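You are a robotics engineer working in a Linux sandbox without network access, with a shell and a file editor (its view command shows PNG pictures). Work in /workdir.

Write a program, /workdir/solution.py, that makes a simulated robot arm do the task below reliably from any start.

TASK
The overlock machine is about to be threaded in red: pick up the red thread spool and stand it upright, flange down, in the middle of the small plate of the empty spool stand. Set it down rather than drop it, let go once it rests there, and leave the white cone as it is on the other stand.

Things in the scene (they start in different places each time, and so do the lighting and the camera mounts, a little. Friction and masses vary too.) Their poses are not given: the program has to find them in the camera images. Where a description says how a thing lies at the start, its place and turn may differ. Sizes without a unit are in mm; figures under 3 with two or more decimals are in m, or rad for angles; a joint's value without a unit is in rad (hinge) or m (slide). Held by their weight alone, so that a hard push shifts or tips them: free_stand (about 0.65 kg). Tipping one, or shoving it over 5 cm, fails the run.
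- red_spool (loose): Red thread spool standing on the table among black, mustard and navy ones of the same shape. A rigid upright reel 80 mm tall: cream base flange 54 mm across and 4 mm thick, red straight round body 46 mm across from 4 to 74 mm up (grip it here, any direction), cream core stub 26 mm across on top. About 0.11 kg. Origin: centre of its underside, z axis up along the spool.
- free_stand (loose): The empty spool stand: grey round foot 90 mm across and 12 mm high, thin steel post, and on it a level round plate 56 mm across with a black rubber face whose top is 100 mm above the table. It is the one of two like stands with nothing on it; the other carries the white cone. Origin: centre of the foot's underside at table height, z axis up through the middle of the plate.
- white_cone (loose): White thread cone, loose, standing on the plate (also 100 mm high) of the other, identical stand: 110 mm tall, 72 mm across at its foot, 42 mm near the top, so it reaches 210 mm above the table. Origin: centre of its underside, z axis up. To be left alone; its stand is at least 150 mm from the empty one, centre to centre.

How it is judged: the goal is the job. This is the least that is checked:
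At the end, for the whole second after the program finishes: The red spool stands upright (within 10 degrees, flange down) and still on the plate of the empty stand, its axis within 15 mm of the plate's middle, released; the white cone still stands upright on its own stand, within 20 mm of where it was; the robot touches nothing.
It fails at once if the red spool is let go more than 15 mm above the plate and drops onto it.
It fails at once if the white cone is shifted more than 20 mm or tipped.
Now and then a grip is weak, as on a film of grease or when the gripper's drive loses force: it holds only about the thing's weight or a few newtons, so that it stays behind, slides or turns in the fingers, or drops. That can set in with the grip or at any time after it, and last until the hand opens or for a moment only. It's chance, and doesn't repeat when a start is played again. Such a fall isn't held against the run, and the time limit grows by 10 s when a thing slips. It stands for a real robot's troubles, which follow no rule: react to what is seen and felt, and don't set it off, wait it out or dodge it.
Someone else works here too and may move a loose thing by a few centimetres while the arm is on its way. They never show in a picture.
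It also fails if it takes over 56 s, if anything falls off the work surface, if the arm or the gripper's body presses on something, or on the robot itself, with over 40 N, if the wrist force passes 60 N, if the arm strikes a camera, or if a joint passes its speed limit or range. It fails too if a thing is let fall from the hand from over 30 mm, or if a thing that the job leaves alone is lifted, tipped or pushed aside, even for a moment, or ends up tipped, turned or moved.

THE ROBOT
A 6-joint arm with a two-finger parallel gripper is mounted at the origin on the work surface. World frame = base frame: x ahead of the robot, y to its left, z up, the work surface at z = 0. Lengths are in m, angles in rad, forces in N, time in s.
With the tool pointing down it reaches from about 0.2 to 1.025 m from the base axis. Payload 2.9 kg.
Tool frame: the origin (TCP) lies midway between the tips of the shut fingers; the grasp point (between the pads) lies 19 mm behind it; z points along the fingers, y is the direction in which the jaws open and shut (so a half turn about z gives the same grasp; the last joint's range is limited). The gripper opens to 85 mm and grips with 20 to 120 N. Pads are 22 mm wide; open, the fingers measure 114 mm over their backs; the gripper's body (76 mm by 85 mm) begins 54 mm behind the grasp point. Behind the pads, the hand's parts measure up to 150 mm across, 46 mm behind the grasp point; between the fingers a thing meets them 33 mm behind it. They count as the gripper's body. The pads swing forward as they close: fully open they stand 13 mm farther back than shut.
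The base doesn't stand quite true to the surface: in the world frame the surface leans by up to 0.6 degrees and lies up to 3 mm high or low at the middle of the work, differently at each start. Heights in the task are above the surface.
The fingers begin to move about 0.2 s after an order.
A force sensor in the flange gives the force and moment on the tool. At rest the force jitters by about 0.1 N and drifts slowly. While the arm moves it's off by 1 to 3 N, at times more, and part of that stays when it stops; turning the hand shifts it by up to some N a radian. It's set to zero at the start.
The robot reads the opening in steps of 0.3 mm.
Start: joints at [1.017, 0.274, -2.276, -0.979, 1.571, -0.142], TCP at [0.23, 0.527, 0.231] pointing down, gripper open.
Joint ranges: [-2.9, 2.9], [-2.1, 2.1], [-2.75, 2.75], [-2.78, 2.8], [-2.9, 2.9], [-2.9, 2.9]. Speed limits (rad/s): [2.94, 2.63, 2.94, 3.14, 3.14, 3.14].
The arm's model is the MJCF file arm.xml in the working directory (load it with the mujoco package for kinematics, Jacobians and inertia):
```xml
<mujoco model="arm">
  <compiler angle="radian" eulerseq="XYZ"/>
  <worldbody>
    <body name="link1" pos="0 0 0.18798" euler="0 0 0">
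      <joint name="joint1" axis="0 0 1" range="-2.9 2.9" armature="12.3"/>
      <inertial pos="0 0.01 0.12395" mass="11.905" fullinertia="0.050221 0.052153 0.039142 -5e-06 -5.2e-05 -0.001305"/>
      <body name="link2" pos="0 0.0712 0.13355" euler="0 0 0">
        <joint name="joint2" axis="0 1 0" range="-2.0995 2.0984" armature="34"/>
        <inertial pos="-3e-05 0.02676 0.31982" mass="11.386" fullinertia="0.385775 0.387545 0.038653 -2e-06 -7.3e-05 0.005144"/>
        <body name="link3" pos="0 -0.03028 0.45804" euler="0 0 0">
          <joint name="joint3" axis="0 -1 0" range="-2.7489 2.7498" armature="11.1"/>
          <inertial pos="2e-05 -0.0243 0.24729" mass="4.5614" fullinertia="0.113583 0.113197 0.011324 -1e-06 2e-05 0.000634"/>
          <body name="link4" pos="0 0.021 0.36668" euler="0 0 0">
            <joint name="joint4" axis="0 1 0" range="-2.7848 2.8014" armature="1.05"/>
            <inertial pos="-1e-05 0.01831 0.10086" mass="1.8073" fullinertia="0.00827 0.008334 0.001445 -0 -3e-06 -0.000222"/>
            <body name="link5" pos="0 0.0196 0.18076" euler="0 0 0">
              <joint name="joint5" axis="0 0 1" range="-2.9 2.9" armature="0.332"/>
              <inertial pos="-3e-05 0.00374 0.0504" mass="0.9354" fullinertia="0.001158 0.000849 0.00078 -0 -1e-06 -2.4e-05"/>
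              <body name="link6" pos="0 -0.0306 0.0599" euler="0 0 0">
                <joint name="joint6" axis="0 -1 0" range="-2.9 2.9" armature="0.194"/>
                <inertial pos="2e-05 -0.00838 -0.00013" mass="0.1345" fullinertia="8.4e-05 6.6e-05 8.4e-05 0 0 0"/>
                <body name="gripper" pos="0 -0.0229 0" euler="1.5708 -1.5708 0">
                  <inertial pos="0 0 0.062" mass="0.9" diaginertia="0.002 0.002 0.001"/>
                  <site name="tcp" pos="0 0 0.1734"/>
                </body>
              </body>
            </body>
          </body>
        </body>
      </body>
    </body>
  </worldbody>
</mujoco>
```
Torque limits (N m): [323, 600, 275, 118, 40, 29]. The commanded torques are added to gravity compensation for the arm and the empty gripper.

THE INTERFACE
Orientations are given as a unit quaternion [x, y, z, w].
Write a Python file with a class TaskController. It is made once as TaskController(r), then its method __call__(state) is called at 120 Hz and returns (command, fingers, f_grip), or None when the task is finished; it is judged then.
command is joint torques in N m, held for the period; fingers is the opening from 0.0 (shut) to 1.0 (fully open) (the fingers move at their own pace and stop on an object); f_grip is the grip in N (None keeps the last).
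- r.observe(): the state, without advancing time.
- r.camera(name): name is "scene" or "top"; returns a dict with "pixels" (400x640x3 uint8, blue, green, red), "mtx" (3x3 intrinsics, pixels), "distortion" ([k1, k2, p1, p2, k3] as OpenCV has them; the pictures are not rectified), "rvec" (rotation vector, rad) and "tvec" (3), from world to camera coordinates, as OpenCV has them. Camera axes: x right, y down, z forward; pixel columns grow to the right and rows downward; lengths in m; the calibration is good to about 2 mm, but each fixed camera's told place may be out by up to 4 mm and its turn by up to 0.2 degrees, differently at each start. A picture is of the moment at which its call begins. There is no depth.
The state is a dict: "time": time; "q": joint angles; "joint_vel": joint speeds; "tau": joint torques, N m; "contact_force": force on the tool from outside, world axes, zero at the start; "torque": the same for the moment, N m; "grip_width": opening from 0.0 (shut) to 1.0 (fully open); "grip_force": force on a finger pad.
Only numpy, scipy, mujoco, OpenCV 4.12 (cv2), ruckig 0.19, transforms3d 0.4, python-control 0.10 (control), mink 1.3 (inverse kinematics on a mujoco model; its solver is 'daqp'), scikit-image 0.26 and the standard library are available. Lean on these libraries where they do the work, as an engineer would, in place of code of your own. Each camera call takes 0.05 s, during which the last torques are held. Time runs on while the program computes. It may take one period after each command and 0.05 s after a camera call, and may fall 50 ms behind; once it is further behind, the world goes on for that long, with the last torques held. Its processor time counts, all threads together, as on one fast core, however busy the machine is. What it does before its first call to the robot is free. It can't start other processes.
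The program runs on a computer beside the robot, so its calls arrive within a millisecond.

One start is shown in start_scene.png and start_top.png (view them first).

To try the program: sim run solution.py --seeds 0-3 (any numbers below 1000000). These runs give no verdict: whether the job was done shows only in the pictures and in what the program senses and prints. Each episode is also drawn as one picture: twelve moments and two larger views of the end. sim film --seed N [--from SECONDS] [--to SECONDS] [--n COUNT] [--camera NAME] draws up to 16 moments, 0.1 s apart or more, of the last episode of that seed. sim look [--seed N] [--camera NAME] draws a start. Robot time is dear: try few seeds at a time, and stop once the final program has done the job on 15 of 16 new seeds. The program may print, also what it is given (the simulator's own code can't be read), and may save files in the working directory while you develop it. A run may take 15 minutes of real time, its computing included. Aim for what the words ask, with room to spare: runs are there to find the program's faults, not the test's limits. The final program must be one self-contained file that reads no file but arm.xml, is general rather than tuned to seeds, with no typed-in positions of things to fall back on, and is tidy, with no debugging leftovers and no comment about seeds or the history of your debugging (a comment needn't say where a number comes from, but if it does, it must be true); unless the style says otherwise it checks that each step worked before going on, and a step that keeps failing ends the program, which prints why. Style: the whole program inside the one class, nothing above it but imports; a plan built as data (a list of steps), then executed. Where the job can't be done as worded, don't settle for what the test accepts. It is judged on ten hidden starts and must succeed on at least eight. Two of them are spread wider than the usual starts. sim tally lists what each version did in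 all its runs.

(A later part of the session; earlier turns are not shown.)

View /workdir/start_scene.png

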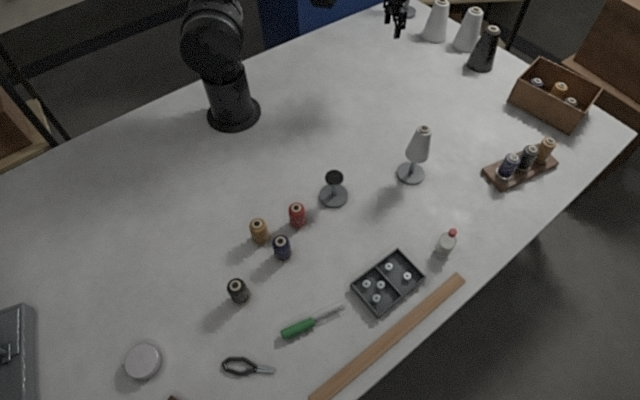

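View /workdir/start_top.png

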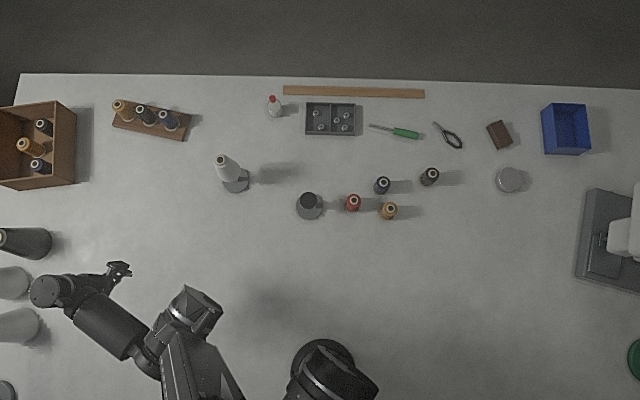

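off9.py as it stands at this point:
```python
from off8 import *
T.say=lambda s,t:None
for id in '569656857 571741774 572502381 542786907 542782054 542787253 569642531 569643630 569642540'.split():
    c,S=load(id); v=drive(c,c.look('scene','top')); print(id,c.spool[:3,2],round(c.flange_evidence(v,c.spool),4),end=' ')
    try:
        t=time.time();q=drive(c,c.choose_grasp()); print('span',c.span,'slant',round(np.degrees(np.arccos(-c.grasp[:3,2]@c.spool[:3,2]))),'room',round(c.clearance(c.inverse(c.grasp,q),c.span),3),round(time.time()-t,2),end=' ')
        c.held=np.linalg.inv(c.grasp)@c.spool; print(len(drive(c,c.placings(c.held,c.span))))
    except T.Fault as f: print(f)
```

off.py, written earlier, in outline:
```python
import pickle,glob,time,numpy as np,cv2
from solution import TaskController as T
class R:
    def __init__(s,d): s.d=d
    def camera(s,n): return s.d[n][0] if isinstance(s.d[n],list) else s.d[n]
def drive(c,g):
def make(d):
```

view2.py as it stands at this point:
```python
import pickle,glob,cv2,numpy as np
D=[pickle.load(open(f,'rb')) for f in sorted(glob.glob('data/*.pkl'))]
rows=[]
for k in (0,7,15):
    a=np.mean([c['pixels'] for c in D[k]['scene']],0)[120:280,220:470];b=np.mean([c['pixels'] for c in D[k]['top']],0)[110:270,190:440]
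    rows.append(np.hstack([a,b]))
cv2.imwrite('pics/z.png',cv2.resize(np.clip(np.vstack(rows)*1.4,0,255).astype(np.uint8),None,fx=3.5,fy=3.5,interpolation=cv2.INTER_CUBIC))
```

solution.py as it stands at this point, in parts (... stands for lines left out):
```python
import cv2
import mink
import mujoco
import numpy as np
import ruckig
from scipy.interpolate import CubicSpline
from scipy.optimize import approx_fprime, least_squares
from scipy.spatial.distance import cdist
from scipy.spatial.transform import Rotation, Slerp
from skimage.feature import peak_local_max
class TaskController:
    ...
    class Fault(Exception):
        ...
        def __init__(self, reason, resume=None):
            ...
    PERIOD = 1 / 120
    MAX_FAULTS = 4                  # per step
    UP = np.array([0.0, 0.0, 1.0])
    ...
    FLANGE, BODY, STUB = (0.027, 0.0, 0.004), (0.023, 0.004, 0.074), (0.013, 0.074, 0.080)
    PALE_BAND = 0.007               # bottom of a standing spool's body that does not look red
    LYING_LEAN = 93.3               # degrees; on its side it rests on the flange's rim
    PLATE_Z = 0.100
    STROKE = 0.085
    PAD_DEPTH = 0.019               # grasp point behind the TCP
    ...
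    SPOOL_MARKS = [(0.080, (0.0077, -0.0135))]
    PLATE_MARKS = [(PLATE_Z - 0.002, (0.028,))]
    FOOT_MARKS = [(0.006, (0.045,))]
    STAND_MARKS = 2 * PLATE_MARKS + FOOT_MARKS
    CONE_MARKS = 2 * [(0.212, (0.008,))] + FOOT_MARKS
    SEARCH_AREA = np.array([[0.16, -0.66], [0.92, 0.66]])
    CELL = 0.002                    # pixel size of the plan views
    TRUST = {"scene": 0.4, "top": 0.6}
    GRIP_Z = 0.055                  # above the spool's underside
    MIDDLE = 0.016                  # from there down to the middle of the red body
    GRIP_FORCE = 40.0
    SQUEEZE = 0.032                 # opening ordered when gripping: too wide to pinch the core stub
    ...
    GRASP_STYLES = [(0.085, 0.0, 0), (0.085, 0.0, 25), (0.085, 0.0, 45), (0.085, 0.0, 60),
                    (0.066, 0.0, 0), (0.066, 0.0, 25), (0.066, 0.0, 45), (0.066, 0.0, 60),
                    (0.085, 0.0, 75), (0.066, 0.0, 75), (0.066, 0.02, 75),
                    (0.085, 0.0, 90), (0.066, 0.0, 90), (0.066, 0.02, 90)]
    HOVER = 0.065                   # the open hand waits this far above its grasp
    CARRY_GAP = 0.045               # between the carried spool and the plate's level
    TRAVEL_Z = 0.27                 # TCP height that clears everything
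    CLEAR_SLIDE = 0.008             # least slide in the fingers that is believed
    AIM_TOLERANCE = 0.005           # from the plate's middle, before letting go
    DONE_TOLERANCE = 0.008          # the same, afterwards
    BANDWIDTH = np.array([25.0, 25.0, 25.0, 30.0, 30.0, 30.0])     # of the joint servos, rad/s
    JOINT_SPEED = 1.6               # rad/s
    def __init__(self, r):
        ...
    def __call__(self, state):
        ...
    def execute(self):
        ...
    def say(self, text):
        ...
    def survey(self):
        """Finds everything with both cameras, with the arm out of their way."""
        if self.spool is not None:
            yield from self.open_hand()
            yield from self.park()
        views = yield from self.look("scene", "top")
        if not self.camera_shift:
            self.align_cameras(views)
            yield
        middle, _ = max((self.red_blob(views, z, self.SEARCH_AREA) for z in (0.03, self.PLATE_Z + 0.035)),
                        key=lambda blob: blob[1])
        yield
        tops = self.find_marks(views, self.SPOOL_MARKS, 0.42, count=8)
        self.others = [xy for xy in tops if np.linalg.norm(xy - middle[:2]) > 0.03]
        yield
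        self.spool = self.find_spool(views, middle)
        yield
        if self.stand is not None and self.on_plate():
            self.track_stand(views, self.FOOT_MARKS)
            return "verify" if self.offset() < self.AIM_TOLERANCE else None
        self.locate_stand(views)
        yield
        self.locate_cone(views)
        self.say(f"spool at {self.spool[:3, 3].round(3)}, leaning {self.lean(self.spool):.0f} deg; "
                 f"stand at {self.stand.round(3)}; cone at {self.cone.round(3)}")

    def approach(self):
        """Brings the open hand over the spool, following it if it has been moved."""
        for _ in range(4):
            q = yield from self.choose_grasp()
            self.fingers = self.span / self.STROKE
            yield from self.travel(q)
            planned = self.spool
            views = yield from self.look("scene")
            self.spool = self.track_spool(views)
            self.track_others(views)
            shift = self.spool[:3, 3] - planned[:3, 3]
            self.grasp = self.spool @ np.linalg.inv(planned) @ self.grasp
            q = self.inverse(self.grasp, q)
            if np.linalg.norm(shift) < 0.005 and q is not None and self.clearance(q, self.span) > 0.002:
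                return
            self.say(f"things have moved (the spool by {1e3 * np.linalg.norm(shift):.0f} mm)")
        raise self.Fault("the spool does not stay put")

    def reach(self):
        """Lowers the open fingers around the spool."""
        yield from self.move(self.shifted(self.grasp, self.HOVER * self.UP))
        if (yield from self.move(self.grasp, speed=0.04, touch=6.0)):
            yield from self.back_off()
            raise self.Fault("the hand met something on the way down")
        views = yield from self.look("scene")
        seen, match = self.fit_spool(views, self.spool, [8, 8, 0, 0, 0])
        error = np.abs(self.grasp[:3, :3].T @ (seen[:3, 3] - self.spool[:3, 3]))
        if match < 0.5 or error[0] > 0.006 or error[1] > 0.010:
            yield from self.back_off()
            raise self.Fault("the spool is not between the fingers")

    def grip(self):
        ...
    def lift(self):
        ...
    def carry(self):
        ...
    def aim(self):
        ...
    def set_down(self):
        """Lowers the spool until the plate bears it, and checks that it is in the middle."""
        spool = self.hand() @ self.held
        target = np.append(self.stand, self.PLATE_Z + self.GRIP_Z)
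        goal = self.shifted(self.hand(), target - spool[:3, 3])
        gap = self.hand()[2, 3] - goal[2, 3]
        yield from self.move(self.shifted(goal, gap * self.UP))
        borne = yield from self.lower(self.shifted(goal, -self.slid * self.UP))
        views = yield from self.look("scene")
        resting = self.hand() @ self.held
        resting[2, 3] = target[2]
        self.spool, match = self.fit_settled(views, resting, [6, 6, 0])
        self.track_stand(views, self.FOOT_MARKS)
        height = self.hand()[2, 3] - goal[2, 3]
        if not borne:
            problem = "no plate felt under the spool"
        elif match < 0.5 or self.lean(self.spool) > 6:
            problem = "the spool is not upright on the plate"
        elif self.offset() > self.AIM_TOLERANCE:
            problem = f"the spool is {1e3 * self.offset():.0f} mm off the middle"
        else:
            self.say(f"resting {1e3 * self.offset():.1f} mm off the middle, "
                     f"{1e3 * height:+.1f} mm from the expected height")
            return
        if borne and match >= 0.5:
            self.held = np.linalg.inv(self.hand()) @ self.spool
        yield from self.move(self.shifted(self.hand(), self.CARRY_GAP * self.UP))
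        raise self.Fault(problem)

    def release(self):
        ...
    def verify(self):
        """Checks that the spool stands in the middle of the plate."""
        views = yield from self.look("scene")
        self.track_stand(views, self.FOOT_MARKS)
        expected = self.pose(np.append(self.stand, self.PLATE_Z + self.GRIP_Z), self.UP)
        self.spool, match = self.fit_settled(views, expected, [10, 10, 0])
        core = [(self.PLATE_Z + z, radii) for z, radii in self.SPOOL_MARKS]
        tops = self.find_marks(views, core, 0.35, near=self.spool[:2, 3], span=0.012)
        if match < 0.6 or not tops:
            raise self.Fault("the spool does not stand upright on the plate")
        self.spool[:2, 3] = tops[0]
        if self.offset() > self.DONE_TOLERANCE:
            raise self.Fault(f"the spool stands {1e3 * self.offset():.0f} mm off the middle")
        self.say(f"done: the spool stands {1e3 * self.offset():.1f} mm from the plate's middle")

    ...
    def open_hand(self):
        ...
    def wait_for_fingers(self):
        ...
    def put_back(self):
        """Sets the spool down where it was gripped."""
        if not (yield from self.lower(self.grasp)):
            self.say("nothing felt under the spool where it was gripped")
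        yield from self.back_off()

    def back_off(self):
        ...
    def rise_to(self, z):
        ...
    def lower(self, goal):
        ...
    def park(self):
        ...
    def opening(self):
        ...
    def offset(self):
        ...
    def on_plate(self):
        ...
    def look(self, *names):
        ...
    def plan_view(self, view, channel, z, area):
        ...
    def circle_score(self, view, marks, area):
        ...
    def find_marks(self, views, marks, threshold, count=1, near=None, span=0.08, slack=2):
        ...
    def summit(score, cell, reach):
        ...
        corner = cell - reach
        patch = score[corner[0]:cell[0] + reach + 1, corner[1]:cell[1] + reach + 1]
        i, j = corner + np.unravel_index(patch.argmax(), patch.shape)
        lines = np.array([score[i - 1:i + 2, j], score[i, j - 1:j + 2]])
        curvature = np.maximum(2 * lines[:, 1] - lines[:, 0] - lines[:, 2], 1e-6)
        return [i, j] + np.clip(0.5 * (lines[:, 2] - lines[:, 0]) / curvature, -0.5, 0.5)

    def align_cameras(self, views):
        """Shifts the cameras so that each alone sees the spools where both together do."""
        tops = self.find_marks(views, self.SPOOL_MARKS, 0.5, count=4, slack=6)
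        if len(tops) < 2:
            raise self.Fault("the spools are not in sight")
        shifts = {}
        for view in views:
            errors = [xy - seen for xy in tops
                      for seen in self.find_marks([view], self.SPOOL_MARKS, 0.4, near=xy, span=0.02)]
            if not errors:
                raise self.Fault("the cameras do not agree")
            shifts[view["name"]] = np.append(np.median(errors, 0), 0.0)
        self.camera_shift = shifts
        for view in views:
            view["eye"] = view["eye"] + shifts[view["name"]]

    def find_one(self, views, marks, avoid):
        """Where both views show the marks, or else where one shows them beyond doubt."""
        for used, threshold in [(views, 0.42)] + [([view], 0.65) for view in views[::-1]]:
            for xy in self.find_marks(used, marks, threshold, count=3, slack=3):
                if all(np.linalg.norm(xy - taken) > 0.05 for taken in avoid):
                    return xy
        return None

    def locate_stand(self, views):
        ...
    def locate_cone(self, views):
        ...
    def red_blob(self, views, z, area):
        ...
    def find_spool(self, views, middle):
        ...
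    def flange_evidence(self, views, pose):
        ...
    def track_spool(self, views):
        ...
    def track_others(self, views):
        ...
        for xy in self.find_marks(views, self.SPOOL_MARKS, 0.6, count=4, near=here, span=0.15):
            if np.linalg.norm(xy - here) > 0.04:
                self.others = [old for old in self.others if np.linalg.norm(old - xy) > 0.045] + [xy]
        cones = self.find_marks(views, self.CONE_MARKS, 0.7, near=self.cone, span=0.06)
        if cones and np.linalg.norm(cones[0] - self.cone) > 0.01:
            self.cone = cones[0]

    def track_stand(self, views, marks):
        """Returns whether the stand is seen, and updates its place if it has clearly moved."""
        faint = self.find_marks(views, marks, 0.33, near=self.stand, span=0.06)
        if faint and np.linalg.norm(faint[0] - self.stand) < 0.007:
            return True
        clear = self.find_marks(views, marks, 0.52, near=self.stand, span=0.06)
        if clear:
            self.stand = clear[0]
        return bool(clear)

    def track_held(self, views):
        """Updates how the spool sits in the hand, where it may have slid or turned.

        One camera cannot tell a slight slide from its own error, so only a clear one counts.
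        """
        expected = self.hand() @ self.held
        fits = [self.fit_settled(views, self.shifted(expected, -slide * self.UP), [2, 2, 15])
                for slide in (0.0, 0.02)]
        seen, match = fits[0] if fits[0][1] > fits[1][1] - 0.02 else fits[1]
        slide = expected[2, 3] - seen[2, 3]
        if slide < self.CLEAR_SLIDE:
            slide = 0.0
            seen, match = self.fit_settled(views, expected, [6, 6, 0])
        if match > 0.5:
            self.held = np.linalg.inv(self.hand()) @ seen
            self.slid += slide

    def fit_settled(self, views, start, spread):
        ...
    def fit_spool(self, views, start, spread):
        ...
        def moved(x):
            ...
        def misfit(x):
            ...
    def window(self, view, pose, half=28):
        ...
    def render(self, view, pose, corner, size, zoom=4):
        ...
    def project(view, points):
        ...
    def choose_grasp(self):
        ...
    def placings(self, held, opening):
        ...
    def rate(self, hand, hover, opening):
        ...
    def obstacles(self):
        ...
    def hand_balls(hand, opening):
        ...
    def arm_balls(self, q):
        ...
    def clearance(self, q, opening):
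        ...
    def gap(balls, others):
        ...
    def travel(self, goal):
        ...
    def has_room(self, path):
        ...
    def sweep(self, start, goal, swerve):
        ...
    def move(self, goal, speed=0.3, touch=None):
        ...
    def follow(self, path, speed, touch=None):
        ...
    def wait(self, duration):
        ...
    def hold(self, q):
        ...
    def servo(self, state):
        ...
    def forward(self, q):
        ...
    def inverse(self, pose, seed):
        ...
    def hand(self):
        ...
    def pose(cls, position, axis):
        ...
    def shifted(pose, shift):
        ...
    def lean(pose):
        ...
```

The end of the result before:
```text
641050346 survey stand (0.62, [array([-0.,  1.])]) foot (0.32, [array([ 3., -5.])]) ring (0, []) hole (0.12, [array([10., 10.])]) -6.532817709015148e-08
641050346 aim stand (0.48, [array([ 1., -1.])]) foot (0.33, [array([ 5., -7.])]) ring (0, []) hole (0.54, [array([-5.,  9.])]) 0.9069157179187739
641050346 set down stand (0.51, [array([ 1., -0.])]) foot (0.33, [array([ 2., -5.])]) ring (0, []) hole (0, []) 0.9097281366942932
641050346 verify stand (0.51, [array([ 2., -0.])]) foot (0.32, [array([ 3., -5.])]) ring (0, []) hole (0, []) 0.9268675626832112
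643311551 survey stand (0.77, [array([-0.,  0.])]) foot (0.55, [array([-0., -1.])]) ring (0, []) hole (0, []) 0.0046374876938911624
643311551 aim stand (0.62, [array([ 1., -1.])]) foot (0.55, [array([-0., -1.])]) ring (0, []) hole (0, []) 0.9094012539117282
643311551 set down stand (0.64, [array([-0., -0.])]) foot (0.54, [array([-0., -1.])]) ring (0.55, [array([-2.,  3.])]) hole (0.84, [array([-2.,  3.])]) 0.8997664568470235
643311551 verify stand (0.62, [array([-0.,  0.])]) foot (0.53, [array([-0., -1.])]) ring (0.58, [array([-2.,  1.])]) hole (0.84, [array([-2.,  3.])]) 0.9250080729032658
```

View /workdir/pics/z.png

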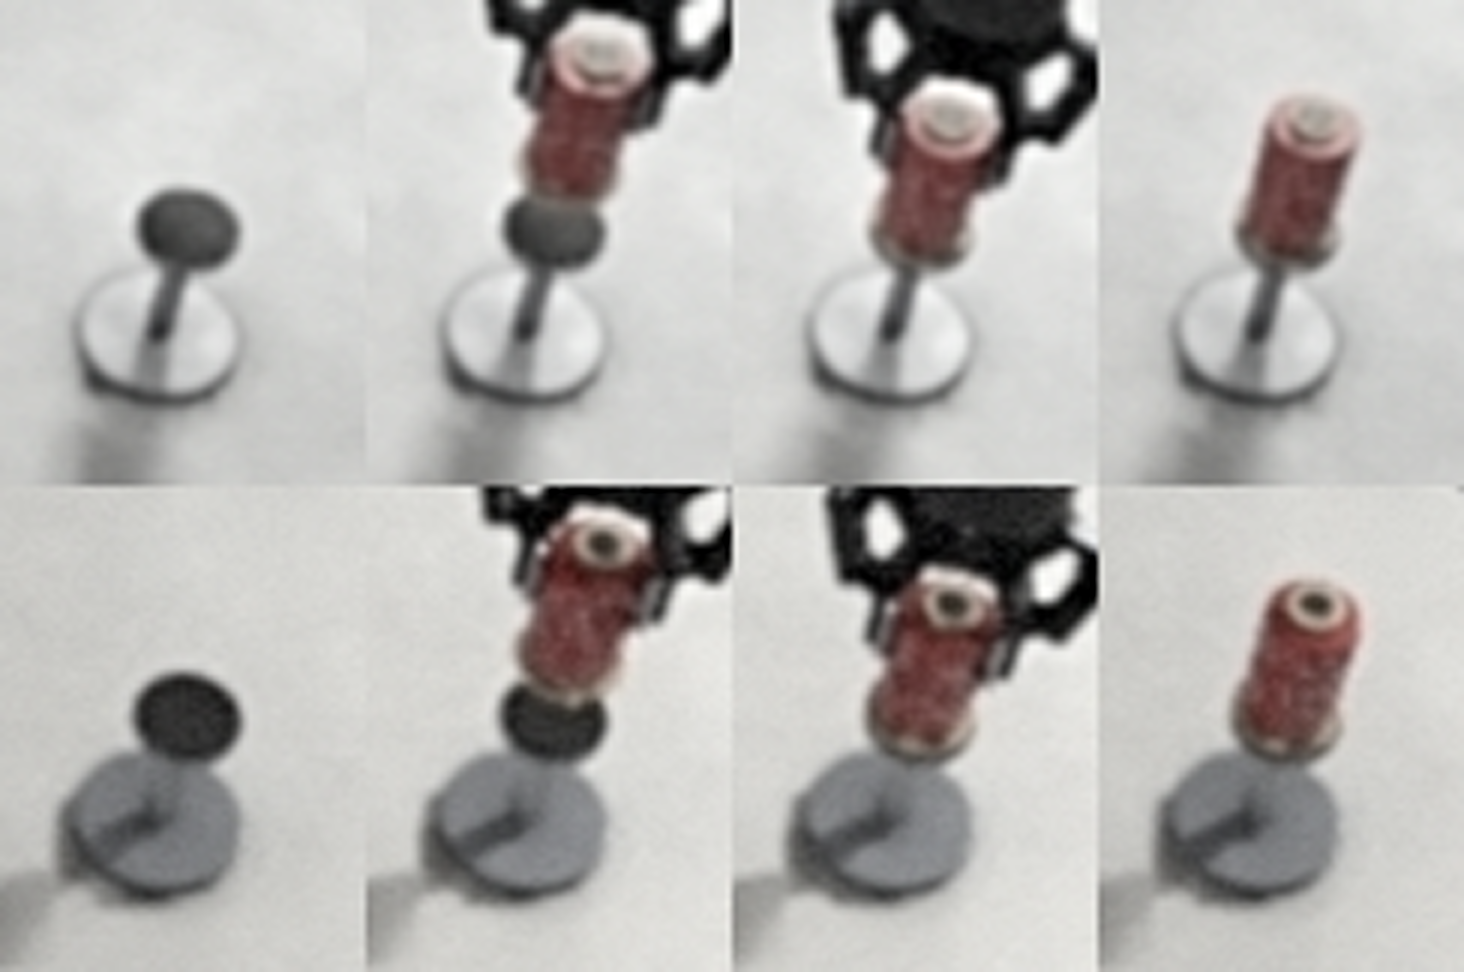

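```bash
cd /workdir; OMP_NUM_THREADS=1 python off.py | grep 'spool at' > before.txt; python - <<'E'
s=open('solution.py').read()
def rep(a,b):
    global s
    assert s.count(a)==1,(s.count(a),a); s=s.replace(a,b)
def block(a,b,new):
    global s
    i=s.index(a);j=s.index(b,i); s=s[:i]+new+s[j:]
rep("""        if not self.camera_shift:
            self.align_cameras(views)
            yield
""","")
rep("""                        key=lambda blob: blob[1])
        yield
""","""                        key=lambda blob: blob[1])
        if not self.camera_shift:
            self.align_cameras(views, middle)
        yield
""")
rep("""        self.locate_cone(views)
        self.say""","""        self.locate_cone(views)
        yield
        # Glare can hide a spool's top from the scene camera.
        self.others += [xy for xy in self.find_marks(views[1:], self.SPOOL_MARKS, 0.62, count=8)
                        if cdist([xy], self.others + [middle[:2], self.stand, self.cone]).min() > 0.06]
        self.say""")
block("    def align_cameras","    def find_one",'''    def align_cameras(self, views, middle):
        """Shifts the cameras so that each alone sees the standing red spool where both together do."""
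        upright = self.pose(np.append(middle[:2], self.GRIP_Z), self.UP)
        fits = [self.fit_spool([view], upright, [20, 20, 0, 0, 0]) for view in views]
        places = np.array([pose[:3, 3] for pose, _ in fits])
        if min(match for _, match in fits) < 0.6 or np.linalg.norm(places[0] - places[1]) > 0.025:
            raise self.Fault("no standing red spool in sight")
        agreed = np.average(places, axis=0, weights=[self.TRUST[view["name"]] for view in views])
        for view, place in zip(views, places):
            self.camera_shift[view["name"]] = agreed - place
            view["eye"] = view["eye"] + agreed - place

''')
rep("[([view], 0.65) for","[([view], 0.6) for")
rep("or else where one shows them beyond doubt","or else where one alone shows them best")
block("    def track_stand","    def track_held",'''    def track_stand(self, views, marks):
        """Returns whether the stand is seen; moves it only if it shows clearly better elsewhere."""
        score = self.circle_score(views[0], marks, np.array([self.stand - 0.06, self.stand + 0.06]))
        middle = len(score) // 2
        in_place = score[middle - 2:middle + 3, middle - 2:middle + 3].max()
        elsewhere = self.find_marks(views[:1], marks, max(0.52, in_place + 0.15), near=self.stand, span=0.06)
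        if elsewhere:
            self.stand = elsewhere[0]
        return bool(elsewhere) or in_place > 0.35

''')
rep("""        if not borne:
            problem = "no plate felt under the spool"
        elif match < 0.5 or self.lean(self.spool) > 6:
            problem = "the spool is not upright on the plate"
        elif self.offset() > self.AIM_TOLERANCE:
            problem = f"the spool is {1e3 * self.offset():.0f} mm off the middle"
""","""        # A weakly held spool rides up in the fingers unfelt, and is not fit to be lifted again.
        weak = not borne or self.slid or self.state["grip_force"] < 0.5 * self.GRIP_FORCE
        if match < 0.5 or self.lean(self.spool) > 6:
            problem = "the spool is not upright on the plate"
        elif self.offset() > self.AIM_TOLERANCE * (2 if weak else 1):
            problem = f"the spool is {1e3 * self.offset():.0f} mm off the middle"
""")
rep("""        if not (yield from self.lower(self.grasp)):
            self.say("nothing felt under the spool where it was gripped")
""","""        yield from self.lower(self.grasp)
""")
rep("Sets the spool down where it was gripped.","Sets the spool down where it was gripped, going lower than that if it is not felt to rest.")
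block('''        views = yield from self.look("scene")
        self.track_stand(views, self.FOOT_MARKS)
        expected''',"        if self.offset() > self.DONE",'''        scene, top = yield from self.look("scene", "top")
        self.track_stand([scene], self.FOOT_MARKS)
        expected = self.pose(np.append(self.stand, self.PLATE_Z + self.GRIP_Z), self.UP)
        self.spool, match = self.fit_settled([scene], expected, [10, 10, 0])
        core = [(self.PLATE_Z + z, radii) for z, radii in self.SPOOL_MARKS]
        cores = [self.find_marks([view], core, 0.45, near=self.spool[:2, 3], span=0.012)
                 for view in (scene, top)]
        if match < 0.6 or not any(cores):
            raise self.Fault("the spool is not seen to stand upright on the plate")
        if cores[0]:
            self.spool[:2, 3] = cores[0][0]
''')
open('solution.py','w').write(s)
E
export OMP_NUM_THREADS=1; python off.py > o.txt; grep 'spool at' o.txt | paste before.txt - | sed 's/\[  0.2 s\]//g; s/leaning 0 deg;//g'; grep -o '\] [0-9] t ' o.txt | tr '\n' ' '; python off9.py; awk 'length>110' solution.py
```

```text
[  0.3 s] spool at [ 0.556 -0.061  0.055],  stand at [0.639 0.329]; cone at [0.505 0.165]	[  0.3 s] spool at [ 0.556 -0.061  0.055],  stand at [0.639 0.329]; cone at [0.505 0.165]
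[  0.3 s] spool at [ 0.479 -0.28   0.055],  stand at [0.459 0.071]; cone at [0.576 0.367]	[  0.3 s] spool at [ 0.478 -0.28   0.055],  stand at [0.459 0.071]; cone at [0.576 0.367]
[  0.3 s] spool at [ 0.602 -0.219  0.055],  stand at [0.496 0.395]; cone at [0.503 0.102]	[  0.3 s] spool at [ 0.602 -0.219  0.055],  stand at [0.496 0.394]; cone at [0.503 0.102]
[  0.3 s] spool at [ 0.62  -0.233  0.055],  stand at [0.484 0.03 ]; cone at [0.574 0.343]	[  0.3 s] spool at [ 0.62  -0.233  0.055],  stand at [0.484 0.029]; cone at [0.574 0.343]
[  0.3 s] spool at [ 0.502 -0.028  0.055],  stand at [0.529 0.383]; cone at [0.485 0.098]	[  0.3 s] spool at [ 0.501 -0.029  0.055],  stand at [0.529 0.383]; cone at [0.485 0.098]
[  0.3 s] spool at [ 0.643 -0.215  0.055],  stand at [0.503 0.077]; cone at [0.612 0.353]	[  0.3 s] spool at [ 0.643 -0.215  0.055],  stand at [0.503 0.077]; cone at [0.612 0.353]
[  0.3 s] spool at [ 0.519 -0.11   0.055],  stand at [0.454 0.135]; cone at [0.612 0.298]	[  0.3 s] spool at [ 0.519 -0.11   0.055],  stand at [0.455 0.134]; cone at [0.612 0.298]
[  0.3 s] spool at [ 0.601 -0.198  0.055],  stand at [0.615 0.254]; cone at [0.526 0.145]	[  0.3 s] spool at [ 0.601 -0.198  0.055],  stand at [0.615 0.254]; cone at [0.526 0.145]
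[  0.3 s] spool at [ 0.571 -0.172  0.055],  stand at [0.572 0.194]; cone at [0.561 0.356]	[  0.3 s] spool at [ 0.571 -0.172  0.055],  stand at [0.572 0.194]; cone at [0.561 0.356]
[  0.3 s] spool at [ 0.539 -0.337  0.055],  stand at [0.649 0.311]; cone at [0.54  0.076]	[  0.3 s] spool at [ 0.539 -0.337  0.055],  stand at [0.649 0.311]; cone at [0.54  0.076]
[  0.3 s] spool at [ 0.41  -0.161  0.055],  stand at [0.614 0.318]; cone at [0.44  0.169]	[  0.3 s] spool at [ 0.41  -0.161  0.055],  stand at [0.614 0.319]; cone at [0.44  0.169]
[  0.3 s] spool at [ 0.473 -0.2    0.055],  stand at [0.458 0.203]; cone at [0.529 0.332]	[  0.3 s] spool at [ 0.473 -0.2    0.055],  stand at [0.458 0.202]; cone at [0.529 0.332]
[  0.3 s] spool at [ 0.436 -0.161  0.055],  stand at [0.456 0.381]; cone at [0.493 0.135]	[  0.3 s] spool at [ 0.436 -0.161  0.055],  stand at [0.457 0.38 ]; cone at [0.493 0.135]
[  0.3 s] spool at [ 0.584 -0.303  0.055],  stand at [0.489 0.124]; cone at [0.568 0.328]	[  0.3 s] spool at [ 0.583 -0.303  0.055],  stand at [0.488 0.124]; cone at [0.568 0.328]
[  0.3 s] spool at [ 0.431 -0.131  0.055],  stand at [0.53  0.093]; cone at [0.567 0.273]	[  0.3 s] spool at [ 0.431 -0.132  0.055],  stand at [0.53  0.093]; cone at [0.567 0.273]
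[  0.3 s] spool at [ 0.394 -0.156  0.055],  stand at [0.468 0.269]; cone at [0.542 0.092]	[  0.3 s] spool at [ 0.394 -0.156  0.055],  stand at [0.468 0.269]; cone at [0.542 0.092]
] 4 t  ] 4 t  ] 3 t  ] 4 t  ] 4 t  ] 4 t  ] 4 t  ] 4 t  ] 4 t  ] 4 t  ] 4 t  ] 4 t  ] 4 t  ] 4 t  ] 4 t  ] 4 t  569656857 [-0.657  0.751 -0.058] 0.006 no room for a grip that can also set the spool down
571741774 [ 0.266 -0.962 -0.058] 0.0 no room for a grip that can also set the spool down
572502381 [-0.463 -0.885 -0.058] 0.006 span 0.066 slant 90 room 0.019 0.28 11
542786907 [ 0.998  0.006 -0.058] 0.006 span 0.085 slant 45 room 0.058 0.04 10
542782054 [ 0.297 -0.953 -0.058] 0.006 span 0.085 slant 45 room 0.061 0.09 15
542787253 [-0.596 -0.801 -0.058] 0.006 span 0.085 slant 60 room 0.026 0.08 13
569642531 [ 0.656 -0.752 -0.058] 0.005 span 0.085 slant 45 room 0.059 0.07 10
569643630 [-0.718 -0.694 -0.058] 0.0057 span 0.066 slant 75 room 0.021 0.24 13
569642540 [-0.552 -0.832 -0.058] 0.0059 span 0.085 slant 60 room 0.017 0.08 13
```

```bash
cd /workdir; cat > off12.py <<'E'
from off import *
T.say=lambda s,t:None
for f in sorted(glob.glob('data/*.pkl')):
    c=make(pickle.load(open(f,'rb'))); drive(c,c.survey()); print(np.round(c.others[3:],2),end='')
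E
OMP_NUM_THREADS=1 python off12.py; echo; sim run solution.py --seeds 300 | grep -v drawn; sim run solution.py --seeds 400-415 | cut -c1-190
```

```text
[[0.79 0.55]][[0.8  0.55]][][[0.8  0.55]][[0.79 0.55]][[0.79 0.55]][[0.8  0.55]][[0.79 0.55]][[0.79 0.55]][[0.79 0.55]][[0.8  0.55]][[0.79 0.55]][[0.79 0.55]][[0.8  0.55]][[0.79 0.55]][[0.79 0.55]]
seed 300: ran (20.1 s, 0.47 s of it while the program computed)
  peaks (forces smoothed over 0.04 s; joint_speed as a share of its limit): {'wrist_N': 7.49, 'joint_speed': 0.26}; upsets: ['red_spool was moved 15 mm at 3.5 s']
  printed:
    [  0.6 s] spool at [ 0.479 -0.398  0.055], leaning 0 deg; stand at [0.601 0.355]; cone at [0.468 0.103]
    [  4.4 s] things have moved (the spool by 15 mm)
    [ 16.9 s] resting 2.4 mm off the middle, +1.6 mm from the expected height
    [ 18.8 s] done: the spool stands 0.1 mm from the plate's middle
1 run
seed 400: ran (18.83 s, 0.47 s of it while the program computed)
  peaks (forces smoothed over 0.04 s; joint_speed as a share of its limit): {'wrist_N': 8.88, 'joint_speed': 0.32}
  printed:
    [  0.6 s] spool at [ 0.447 -0.312  0.055], leaning 0 deg; stand at [0.62  0.221]; cone at [0.495 0.151]
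    [ 15.7 s] resting 2.5 mm off the middle, +2.1 mm from the expected height
    [ 17.5 s] done: the spool stands 0.6 mm from the plate's middle
seed 401: ran (18.03 s, 0.47 s of it while the program computed)
  peaks (forces smoothed over 0.04 s; joint_speed as a share of its limit): {'wrist_N': 8.81, 'joint_speed': 0.46}; upsets: ['red_spool was moved 19 mm at 3.4 s']
  printed:
    [  0.6 s] spool at [ 0.529 -0.015  0.055], leaning 0 deg; stand at [0.417 0.114]; cone at [0.591 0.362]
    [  4.2 s] things have moved (the spool by 19 mm)
    [ 14.8 s] resting 0.1 mm off the middle, +1.2 mm from the expected height
    [ 16.7 s] done: the spool stands 0.6 mm from the plate's middle
seed 402: ran (17.92 s, 0.42 s of it while the program computed)
  peaks (forces smoothed over 0.04 s; joint_speed as a share of its limit): {'wrist_N': 8.19, 'joint_speed': 0.32}; upsets: ['red_spool was moved 20 mm at 2.7 s']
  printed:
    [  0.6 s] spool at [ 0.518 -0.173  0.055], leaning 0 deg; stand at [0.595 0.238]; cone at [0.435 0.114]
    [  3.8 s] things have moved (the spool by 20 mm)
    [ 14.7 s] resting 1.5 mm off the middle, -2.4 mm from the expected height
    [ 16.6 s] done: the spool stands 2.8 mm from the plate's middle
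seed 403: ran (19.08 s, 0.49 s of it while the program computed)
  peaks (forces smoothed over 0.04 s; joint_speed as a share of its limit): {'wrist_N': 7.93, 'joint_speed': 0.37}; upsets: ['red_spool was moved 28 mm at 3.2 s']
  printed:
    [  0.6 s] spool at [ 0.548 -0.062  0.055], leaning 0 deg; stand at [0.519 0.328]; cone at [0.486 0.124]
    [  4.1 s] things have moved (the spool by 27 mm)
    [ 15.9 s] resting 0.2 mm off the middle, -0.3 mm from the expected height
    [ 17.8 s] done: the spool stands 1.4 mm from the plate's middle
seed 404: ran (18.66 s, 0.48 s of it while the program computed)
  peaks (forces smoothed over 0.04 s; joint_speed as a share of its limit): {'wrist_N': 7.61, 'joint_speed': 0.37}; upsets: ['red_spool was moved 27 mm at 3.4 s']
  printed:
    [  0.6 s] spool at [ 0.482 -0.32   0.055], leaning 0 deg; stand at [0.526 0.088]; cone at [0.546 0.319]
    [  4.2 s] things have moved (the spool by 23 mm)
    [ 15.5 s] resting 2.1 mm off the middle, +0.9 mm from the expected height
    [ 17.4 s] done: the spool stands 0.9 mm from the plate's middle
seed 405: ran (19.69 s, 0.48 s of it while the program computed)
  peaks (forces smoothed over 0.04 s; joint_speed as a share of its limit): {'wrist_N': 7.87, 'joint_speed': 0.35}
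  printed:
    [  0.6 s] spool at [ 0.419 -0.311  0.055], leaning 0 deg; stand at [0.562 0.27 ]; cone at [0.485 0.058]
    [ 16.5 s] resting 0.1 mm off the middle, +1.1 mm from the expected height
    [ 18.4 s] done: the spool stands 1.6 mm from the plate's middle
seed 406: ran (15.44 s, 0.47 s of it while the program computed)
  peaks (forces smoothed over 0.04 s; joint_speed as a share of its limit): {'wrist_N': 8.33, 'joint_speed': 0.45}
  printed:
    [  0.6 s] spool at [ 0.562 -0.101  0.055], leaning 0 deg; stand at [ 0.477 -0.027]; cone at [0.635 0.345]
    [ 12.3 s] resting 1.3 mm off the middle, +0.9 mm from the expected height
    [ 14.1 s] done: the spool stands 2.0 mm from the plate's middle
seed 407: ran (17.75 s, 0.48 s of it while the program computed)
  peaks (forces smoothed over 0.04 s; joint_speed as a share of its limit): {'wrist_N': 8.3, 'joint_speed': 0.45}
  printed:
    [  0.6 s] spool at [0.489 0.003 0.055], leaning 0 deg; stand at [0.474 0.188]; cone at [0.578 0.296]
    [ 14.6 s] resting 0.7 mm off the middle, -0.6 mm from the expected height
    [ 16.4 s] done: the spool stands 2.5 mm from the plate's middle
seed 408: ran (18.02 s, 0.37 s of it while the program computed)
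  peaks (forces smoothed over 0.04 s; joint_speed as a share of its limit): {'wrist_N': 7.81, 'joint_speed': 0.41}; upsets: ['red_spool was moved 26 mm at 2.9 s']
  printed:
    [  0.6 s] spool at [ 0.428 -0.044  0.055], leaning 0 deg; stand at [0.545 0.107]; cone at [0.6   0.377]
    [  4.0 s] things have moved (the spool by 24 mm)
    [ 14.8 s] resting 1.3 mm off the middle, +1.3 mm from the expected height
    [ 16.7 s] done: the spool stands 1.3 mm from the plate's middle
seed 409: ran (15.76 s, 0.53 s of it while the program computed)
  peaks (forces smoothed over 0.04 s; joint_speed as a share of its limit): {'wrist_N': 7.69, 'joint_speed': 0.51}
  printed:
    [  0.5 s] spool at [ 0.542 -0.048  0.055], leaning 0 deg; stand at [0.58  0.069]; cone at [0.573 0.295]
    [ 12.6 s] resting 0.3 mm off the middle, +0.3 mm from the expected height
    [ 14.5 s] done: the spool stands 2.9 mm from the plate's middle
seed 410: ran (17.11 s, 0.52 s of it while the program computed)
  peaks (forces smoothed over 0.04 s; joint_speed as a share of its limit): {'wrist_N': 7.08, 'joint_speed': 0.33}
  printed:
    [  0.6 s] spool at [ 0.634 -0.048  0.055], leaning 0 deg; stand at [0.556 0.119]; cone at [0.545 0.363]
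    [ 13.9 s] resting 0.3 mm off the middle, +0.9 mm from the expected height
    [ 15.8 s] done: the spool stands 0.9 mm from the plate's middle
seed 411: ran (20.57 s, 0.62 s of it while the program computed)
  peaks (forces smoothed over 0.04 s; joint_speed as a share of its limit): {'wrist_N': 7.03, 'joint_speed': 0.34}; upsets: ['red_spool was moved 29 mm at 3.5 s']
  printed:
    [  0.7 s] spool at [ 0.643 -0.302  0.055], leaning 0 deg; stand at [0.493 0.269]; cone at [0.504 0.134]
    [  4.4 s] things have moved (the spool by 30 mm)
    [ 17.4 s] resting 1.7 mm off the middle, -2.4 mm from the expected height
    [ 19.3 s] done: the spool stands 2.9 mm from the plate's middle
seed 412: ran (16.37 s, 0.47 s of it while the program computed)
  peaks (forces smoothed over 0.04 s; joint_speed as a share of its limit): {'wrist_N': 8.62, 'joint_speed': 0.38}
  printed:
    [  0.6 s] spool at [ 0.481 -0.265  0.055], leaning 0 deg; stand at [ 0.518 -0.004]; cone at [0.617 0.328]
    [ 13.2 s] resting 1.4 mm off the middle, +1.7 mm from the expected height
    [ 15.1 s] done: the spool stands 1.1 mm from the plate's middle
seed 413: ran (20.96 s, 0.45 s of it while the program computed)
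  peaks (forces smoothed over 0.04 s; joint_speed as a share of its limit): {'wrist_N': 6.03, 'joint_speed': 0.47}; upsets: ['red_spool was moved 29 mm at 4.3 s']
  printed:
    [  0.6 s] spool at [ 0.593 -0.349  0.055], leaning 0 deg; stand at [0.37  0.218]; cone at [0.606 0.348]
    [  5.2 s] things have moved (the spool by 28 mm)
    [ 17.8 s] resting 1.7 mm off the middle, +1.8 mm from the expected height
    [ 19.7 s] done: the spool stands 0.6 mm from the plate's middle
seed 414: ran (16.39 s, 0.49 s of it while the program computed)
  peaks (forces smoothed over 0.04 s; joint_speed as a share of its limit): {'wrist_N': 7.64, 'joint_speed': 0.45}
  printed:
    [  0.6 s] spool at [ 0.494 -0.238  0.055], leaning 0 deg; stand at [0.479 0.004]; cone at [0.609 0.368]
    [ 13.2 s] resting 1.0 mm off the middle, -0.8 mm from the expected height
    [ 15.1 s] done: the spool stands 3.0 mm from the plate's middle
seed 415: ran (19.44 s, 0.55 s of it while the program computed)
  peaks (forces smoothed over 0.04 s; joint_speed as a share of its limit): {'wrist_N': 7.35, 'joint_speed': 0.32}
  printed:
    [  0.6 s] spool at [ 0.569 -0.25   0.055], leaning 0 deg; stand at [0.574 0.057]; cone at [0.597 0.315]
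    [ 16.3 s] resting 1.5 mm off the middle, +0.7 mm from the expected height
    [ 18.1 s] done: the spool stands 2.2 mm from the plate's middle
seed 400 drawn, picture: /workdir/pics/film_107_400.png
seed 401 drawn, picture: /workdir/pics/film_107_401.png
seed 402 drawn, picture: /workdir/pics/film_107_402.png
seed 403 drawn, picture: /workdir/pics/film_107_403.png
seed 404 drawn, picture: /workdir/pics/film_107_404.png
seed 405 drawn, picture: /workdir/pics/film_107_405.png
seed 406 drawn, picture: /workdir/pics/film_107_406.png
seed 407 drawn, picture: /workdir/pics/film_107_407.png
seed 408 drawn, picture: /workdir/pics/film_107_408.png
seed 409 drawn, picture: /workdir/pics/film_107_409.png
seed 410 drawn, picture: /workdir/pics/film_107_410.png
seed 411 drawn, picture: /workdir/pics/film_107_411.png
seed 412 drawn, picture: /workdir/pics/film_107_412.png
seed 413 drawn, picture: /workdir/pics/film_107_413.png
seed 414 drawn, picture: /workdir/pics/film_107_414.png
seed 415 drawn, picture: /workdir/pics/film_107_415.png
16 run
```

```bash
cd /workdir; python - <<'E'
import cv2,numpy as np
ims=[]
for k in range(400,416):
    a=cv2.imread(f'pics/film_107_{k}.png')[675:,600:][110:330,130:470]; a=cv2.resize(a,None,fx=1.35,fy=1.35,interpolation=2); cv2.putText(a,str(k),(4,16),0,.5,(0,255,255)); ims.append(a)
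cv2.imwrite('pics/z.png',np.vstack([np.hstack(ims[i:i+4]) for i in range(0,16,4)]))
E
sim tally solution.py | tail -20; python -m pyflakes solution.py 2>&1 | head; grep -n -i 'seed\|debug' solution.py | grep '#\|"""'; wc -l solution.py
```

View /workdir/pics/z.png

```text
versions 1-2: 16 runs
version 3, probe.py: 2 runs, on seeds 0-1; peak wrist force 62 N, highest fall 0 mm, largest shift of a thing to be left alone 0 mm
version 4, dev.py: 4 runs, on seeds 0-3; peak wrist force 10 N, highest fall 0 mm, largest shift of a thing to be left alone 0 mm
version 5, dev.py: 12 runs, on seeds 4-15; peak wrist force 18 N, highest fall 0 mm, largest shift of a thing to be left alone 0 mm
version 6, droptest.py: 4 runs, on seeds 20-23; peak wrist force 43 N, highest fall 124 mm, largest shift of a thing to be left alone 0 mm
version 7, droptest.py: 6 runs, on seeds 21-26; peak wrist force 9 N, highest fall 122 mm, largest shift of a thing to be left alone 0 mm
version 8, droptest.py: 1 runs, on seeds 26; peak wrist force 19 N, highest fall 109 mm, largest shift of a thing to be left alone 0 mm
version 9, standtest.py: 2 runs, on seeds 30-31; peak wrist force 13 N, highest fall 0 mm, largest shift of a thing to be left alone 0 mm
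version 10, solution.py: 8 runs, on seeds 100-107; peak wrist force 9 N, highest fall 20 mm, largest shift of a thing to be left alone 0 mm
version 11, solution.py: 16 runs, on seeds 200-215; peak wrist force 14 N, highest fall 0 mm, largest shift of a thing to be left alone 0 mm
version 12, solution.py: 17 runs, on seeds 207,300-315; peak wrist force 10 N, highest fall 0 mm, largest shift of a thing to be left alone 0 mm
version 13, dev.py: 2 runs, on seeds 300,306; peak wrist force 8 N, highest fall 0 mm, largest shift of a thing to be left alone 0 mm
version 14, solution.py as it stands: 17 runs, on seeds 300,400-415; peak wrist force 9 N, highest fall 0 mm, largest shift of a thing to be left alone 0 mm
921:        """Joint angles near seed that put the TCP at pose, or None."""
952 solution.py
```

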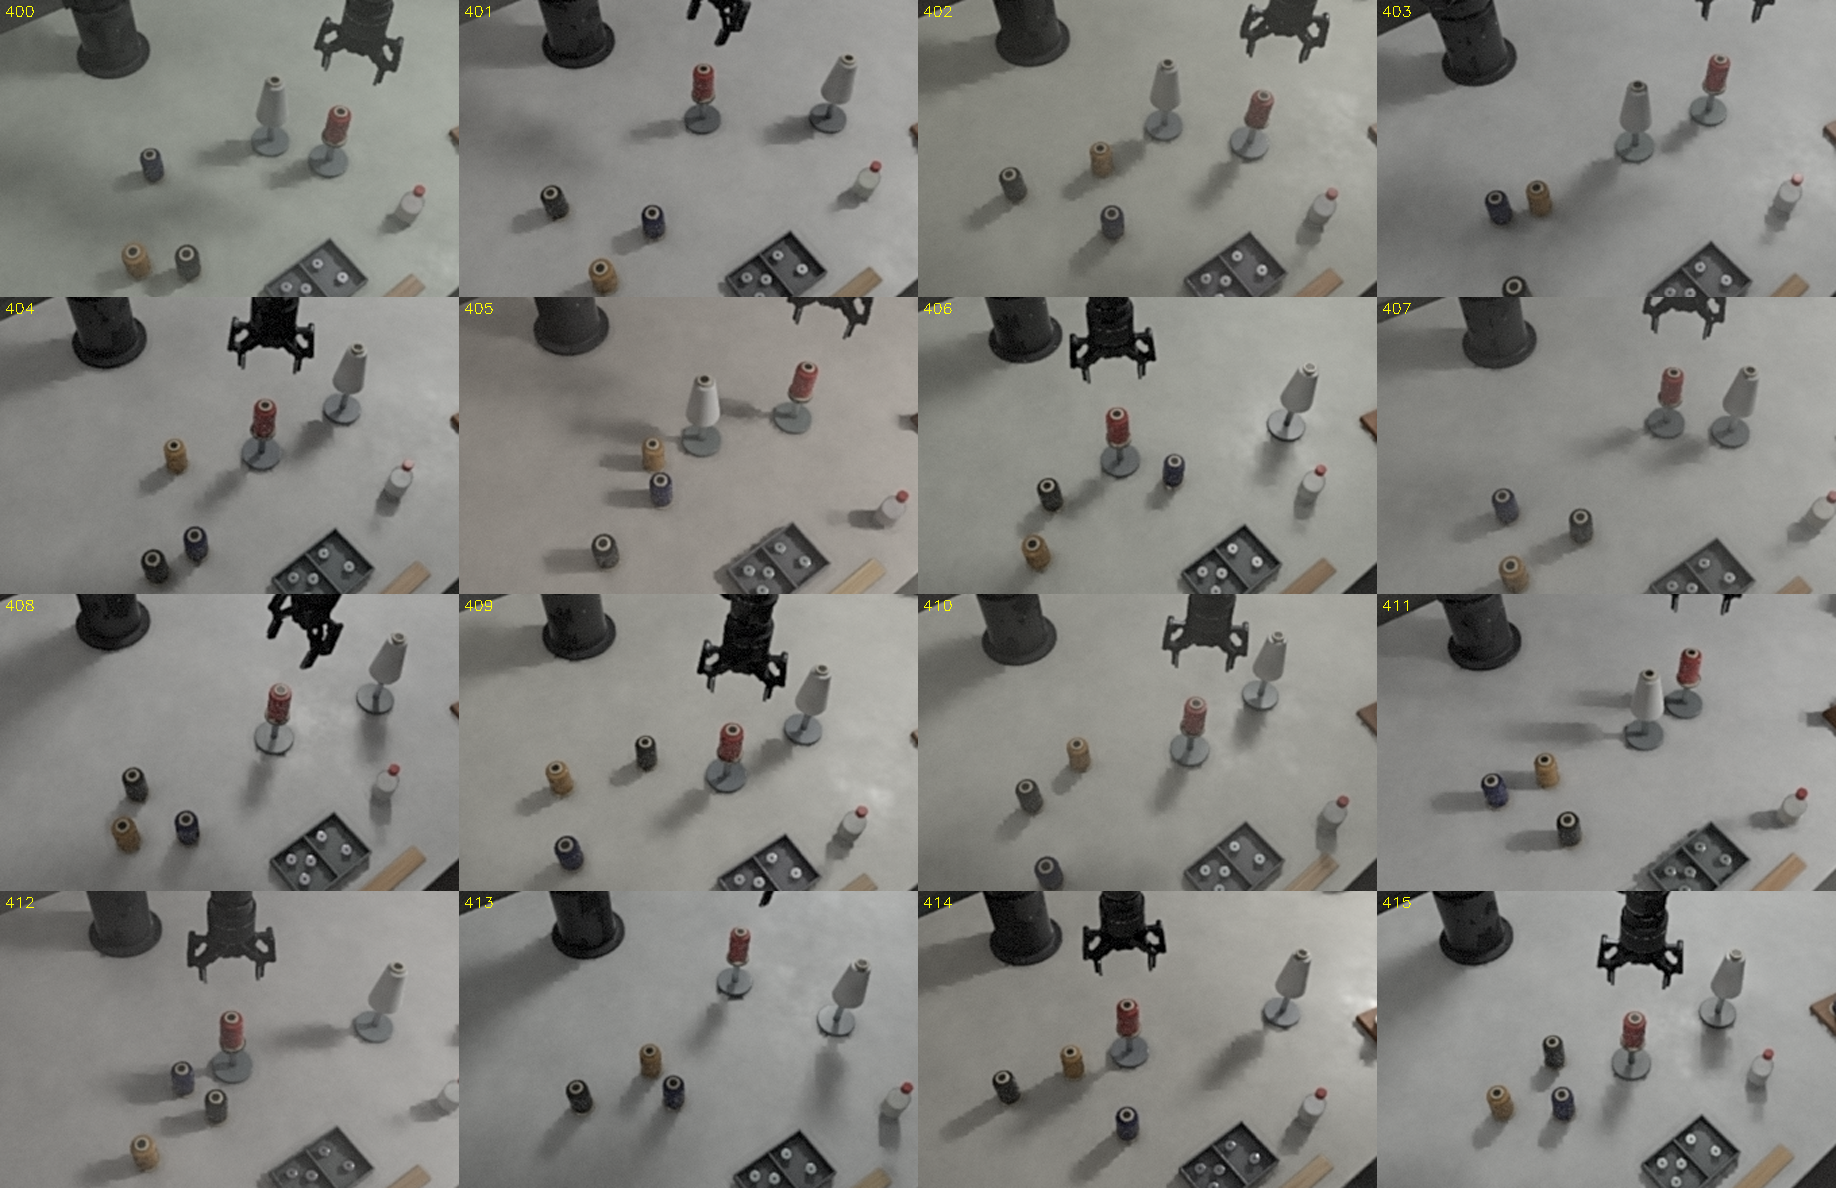

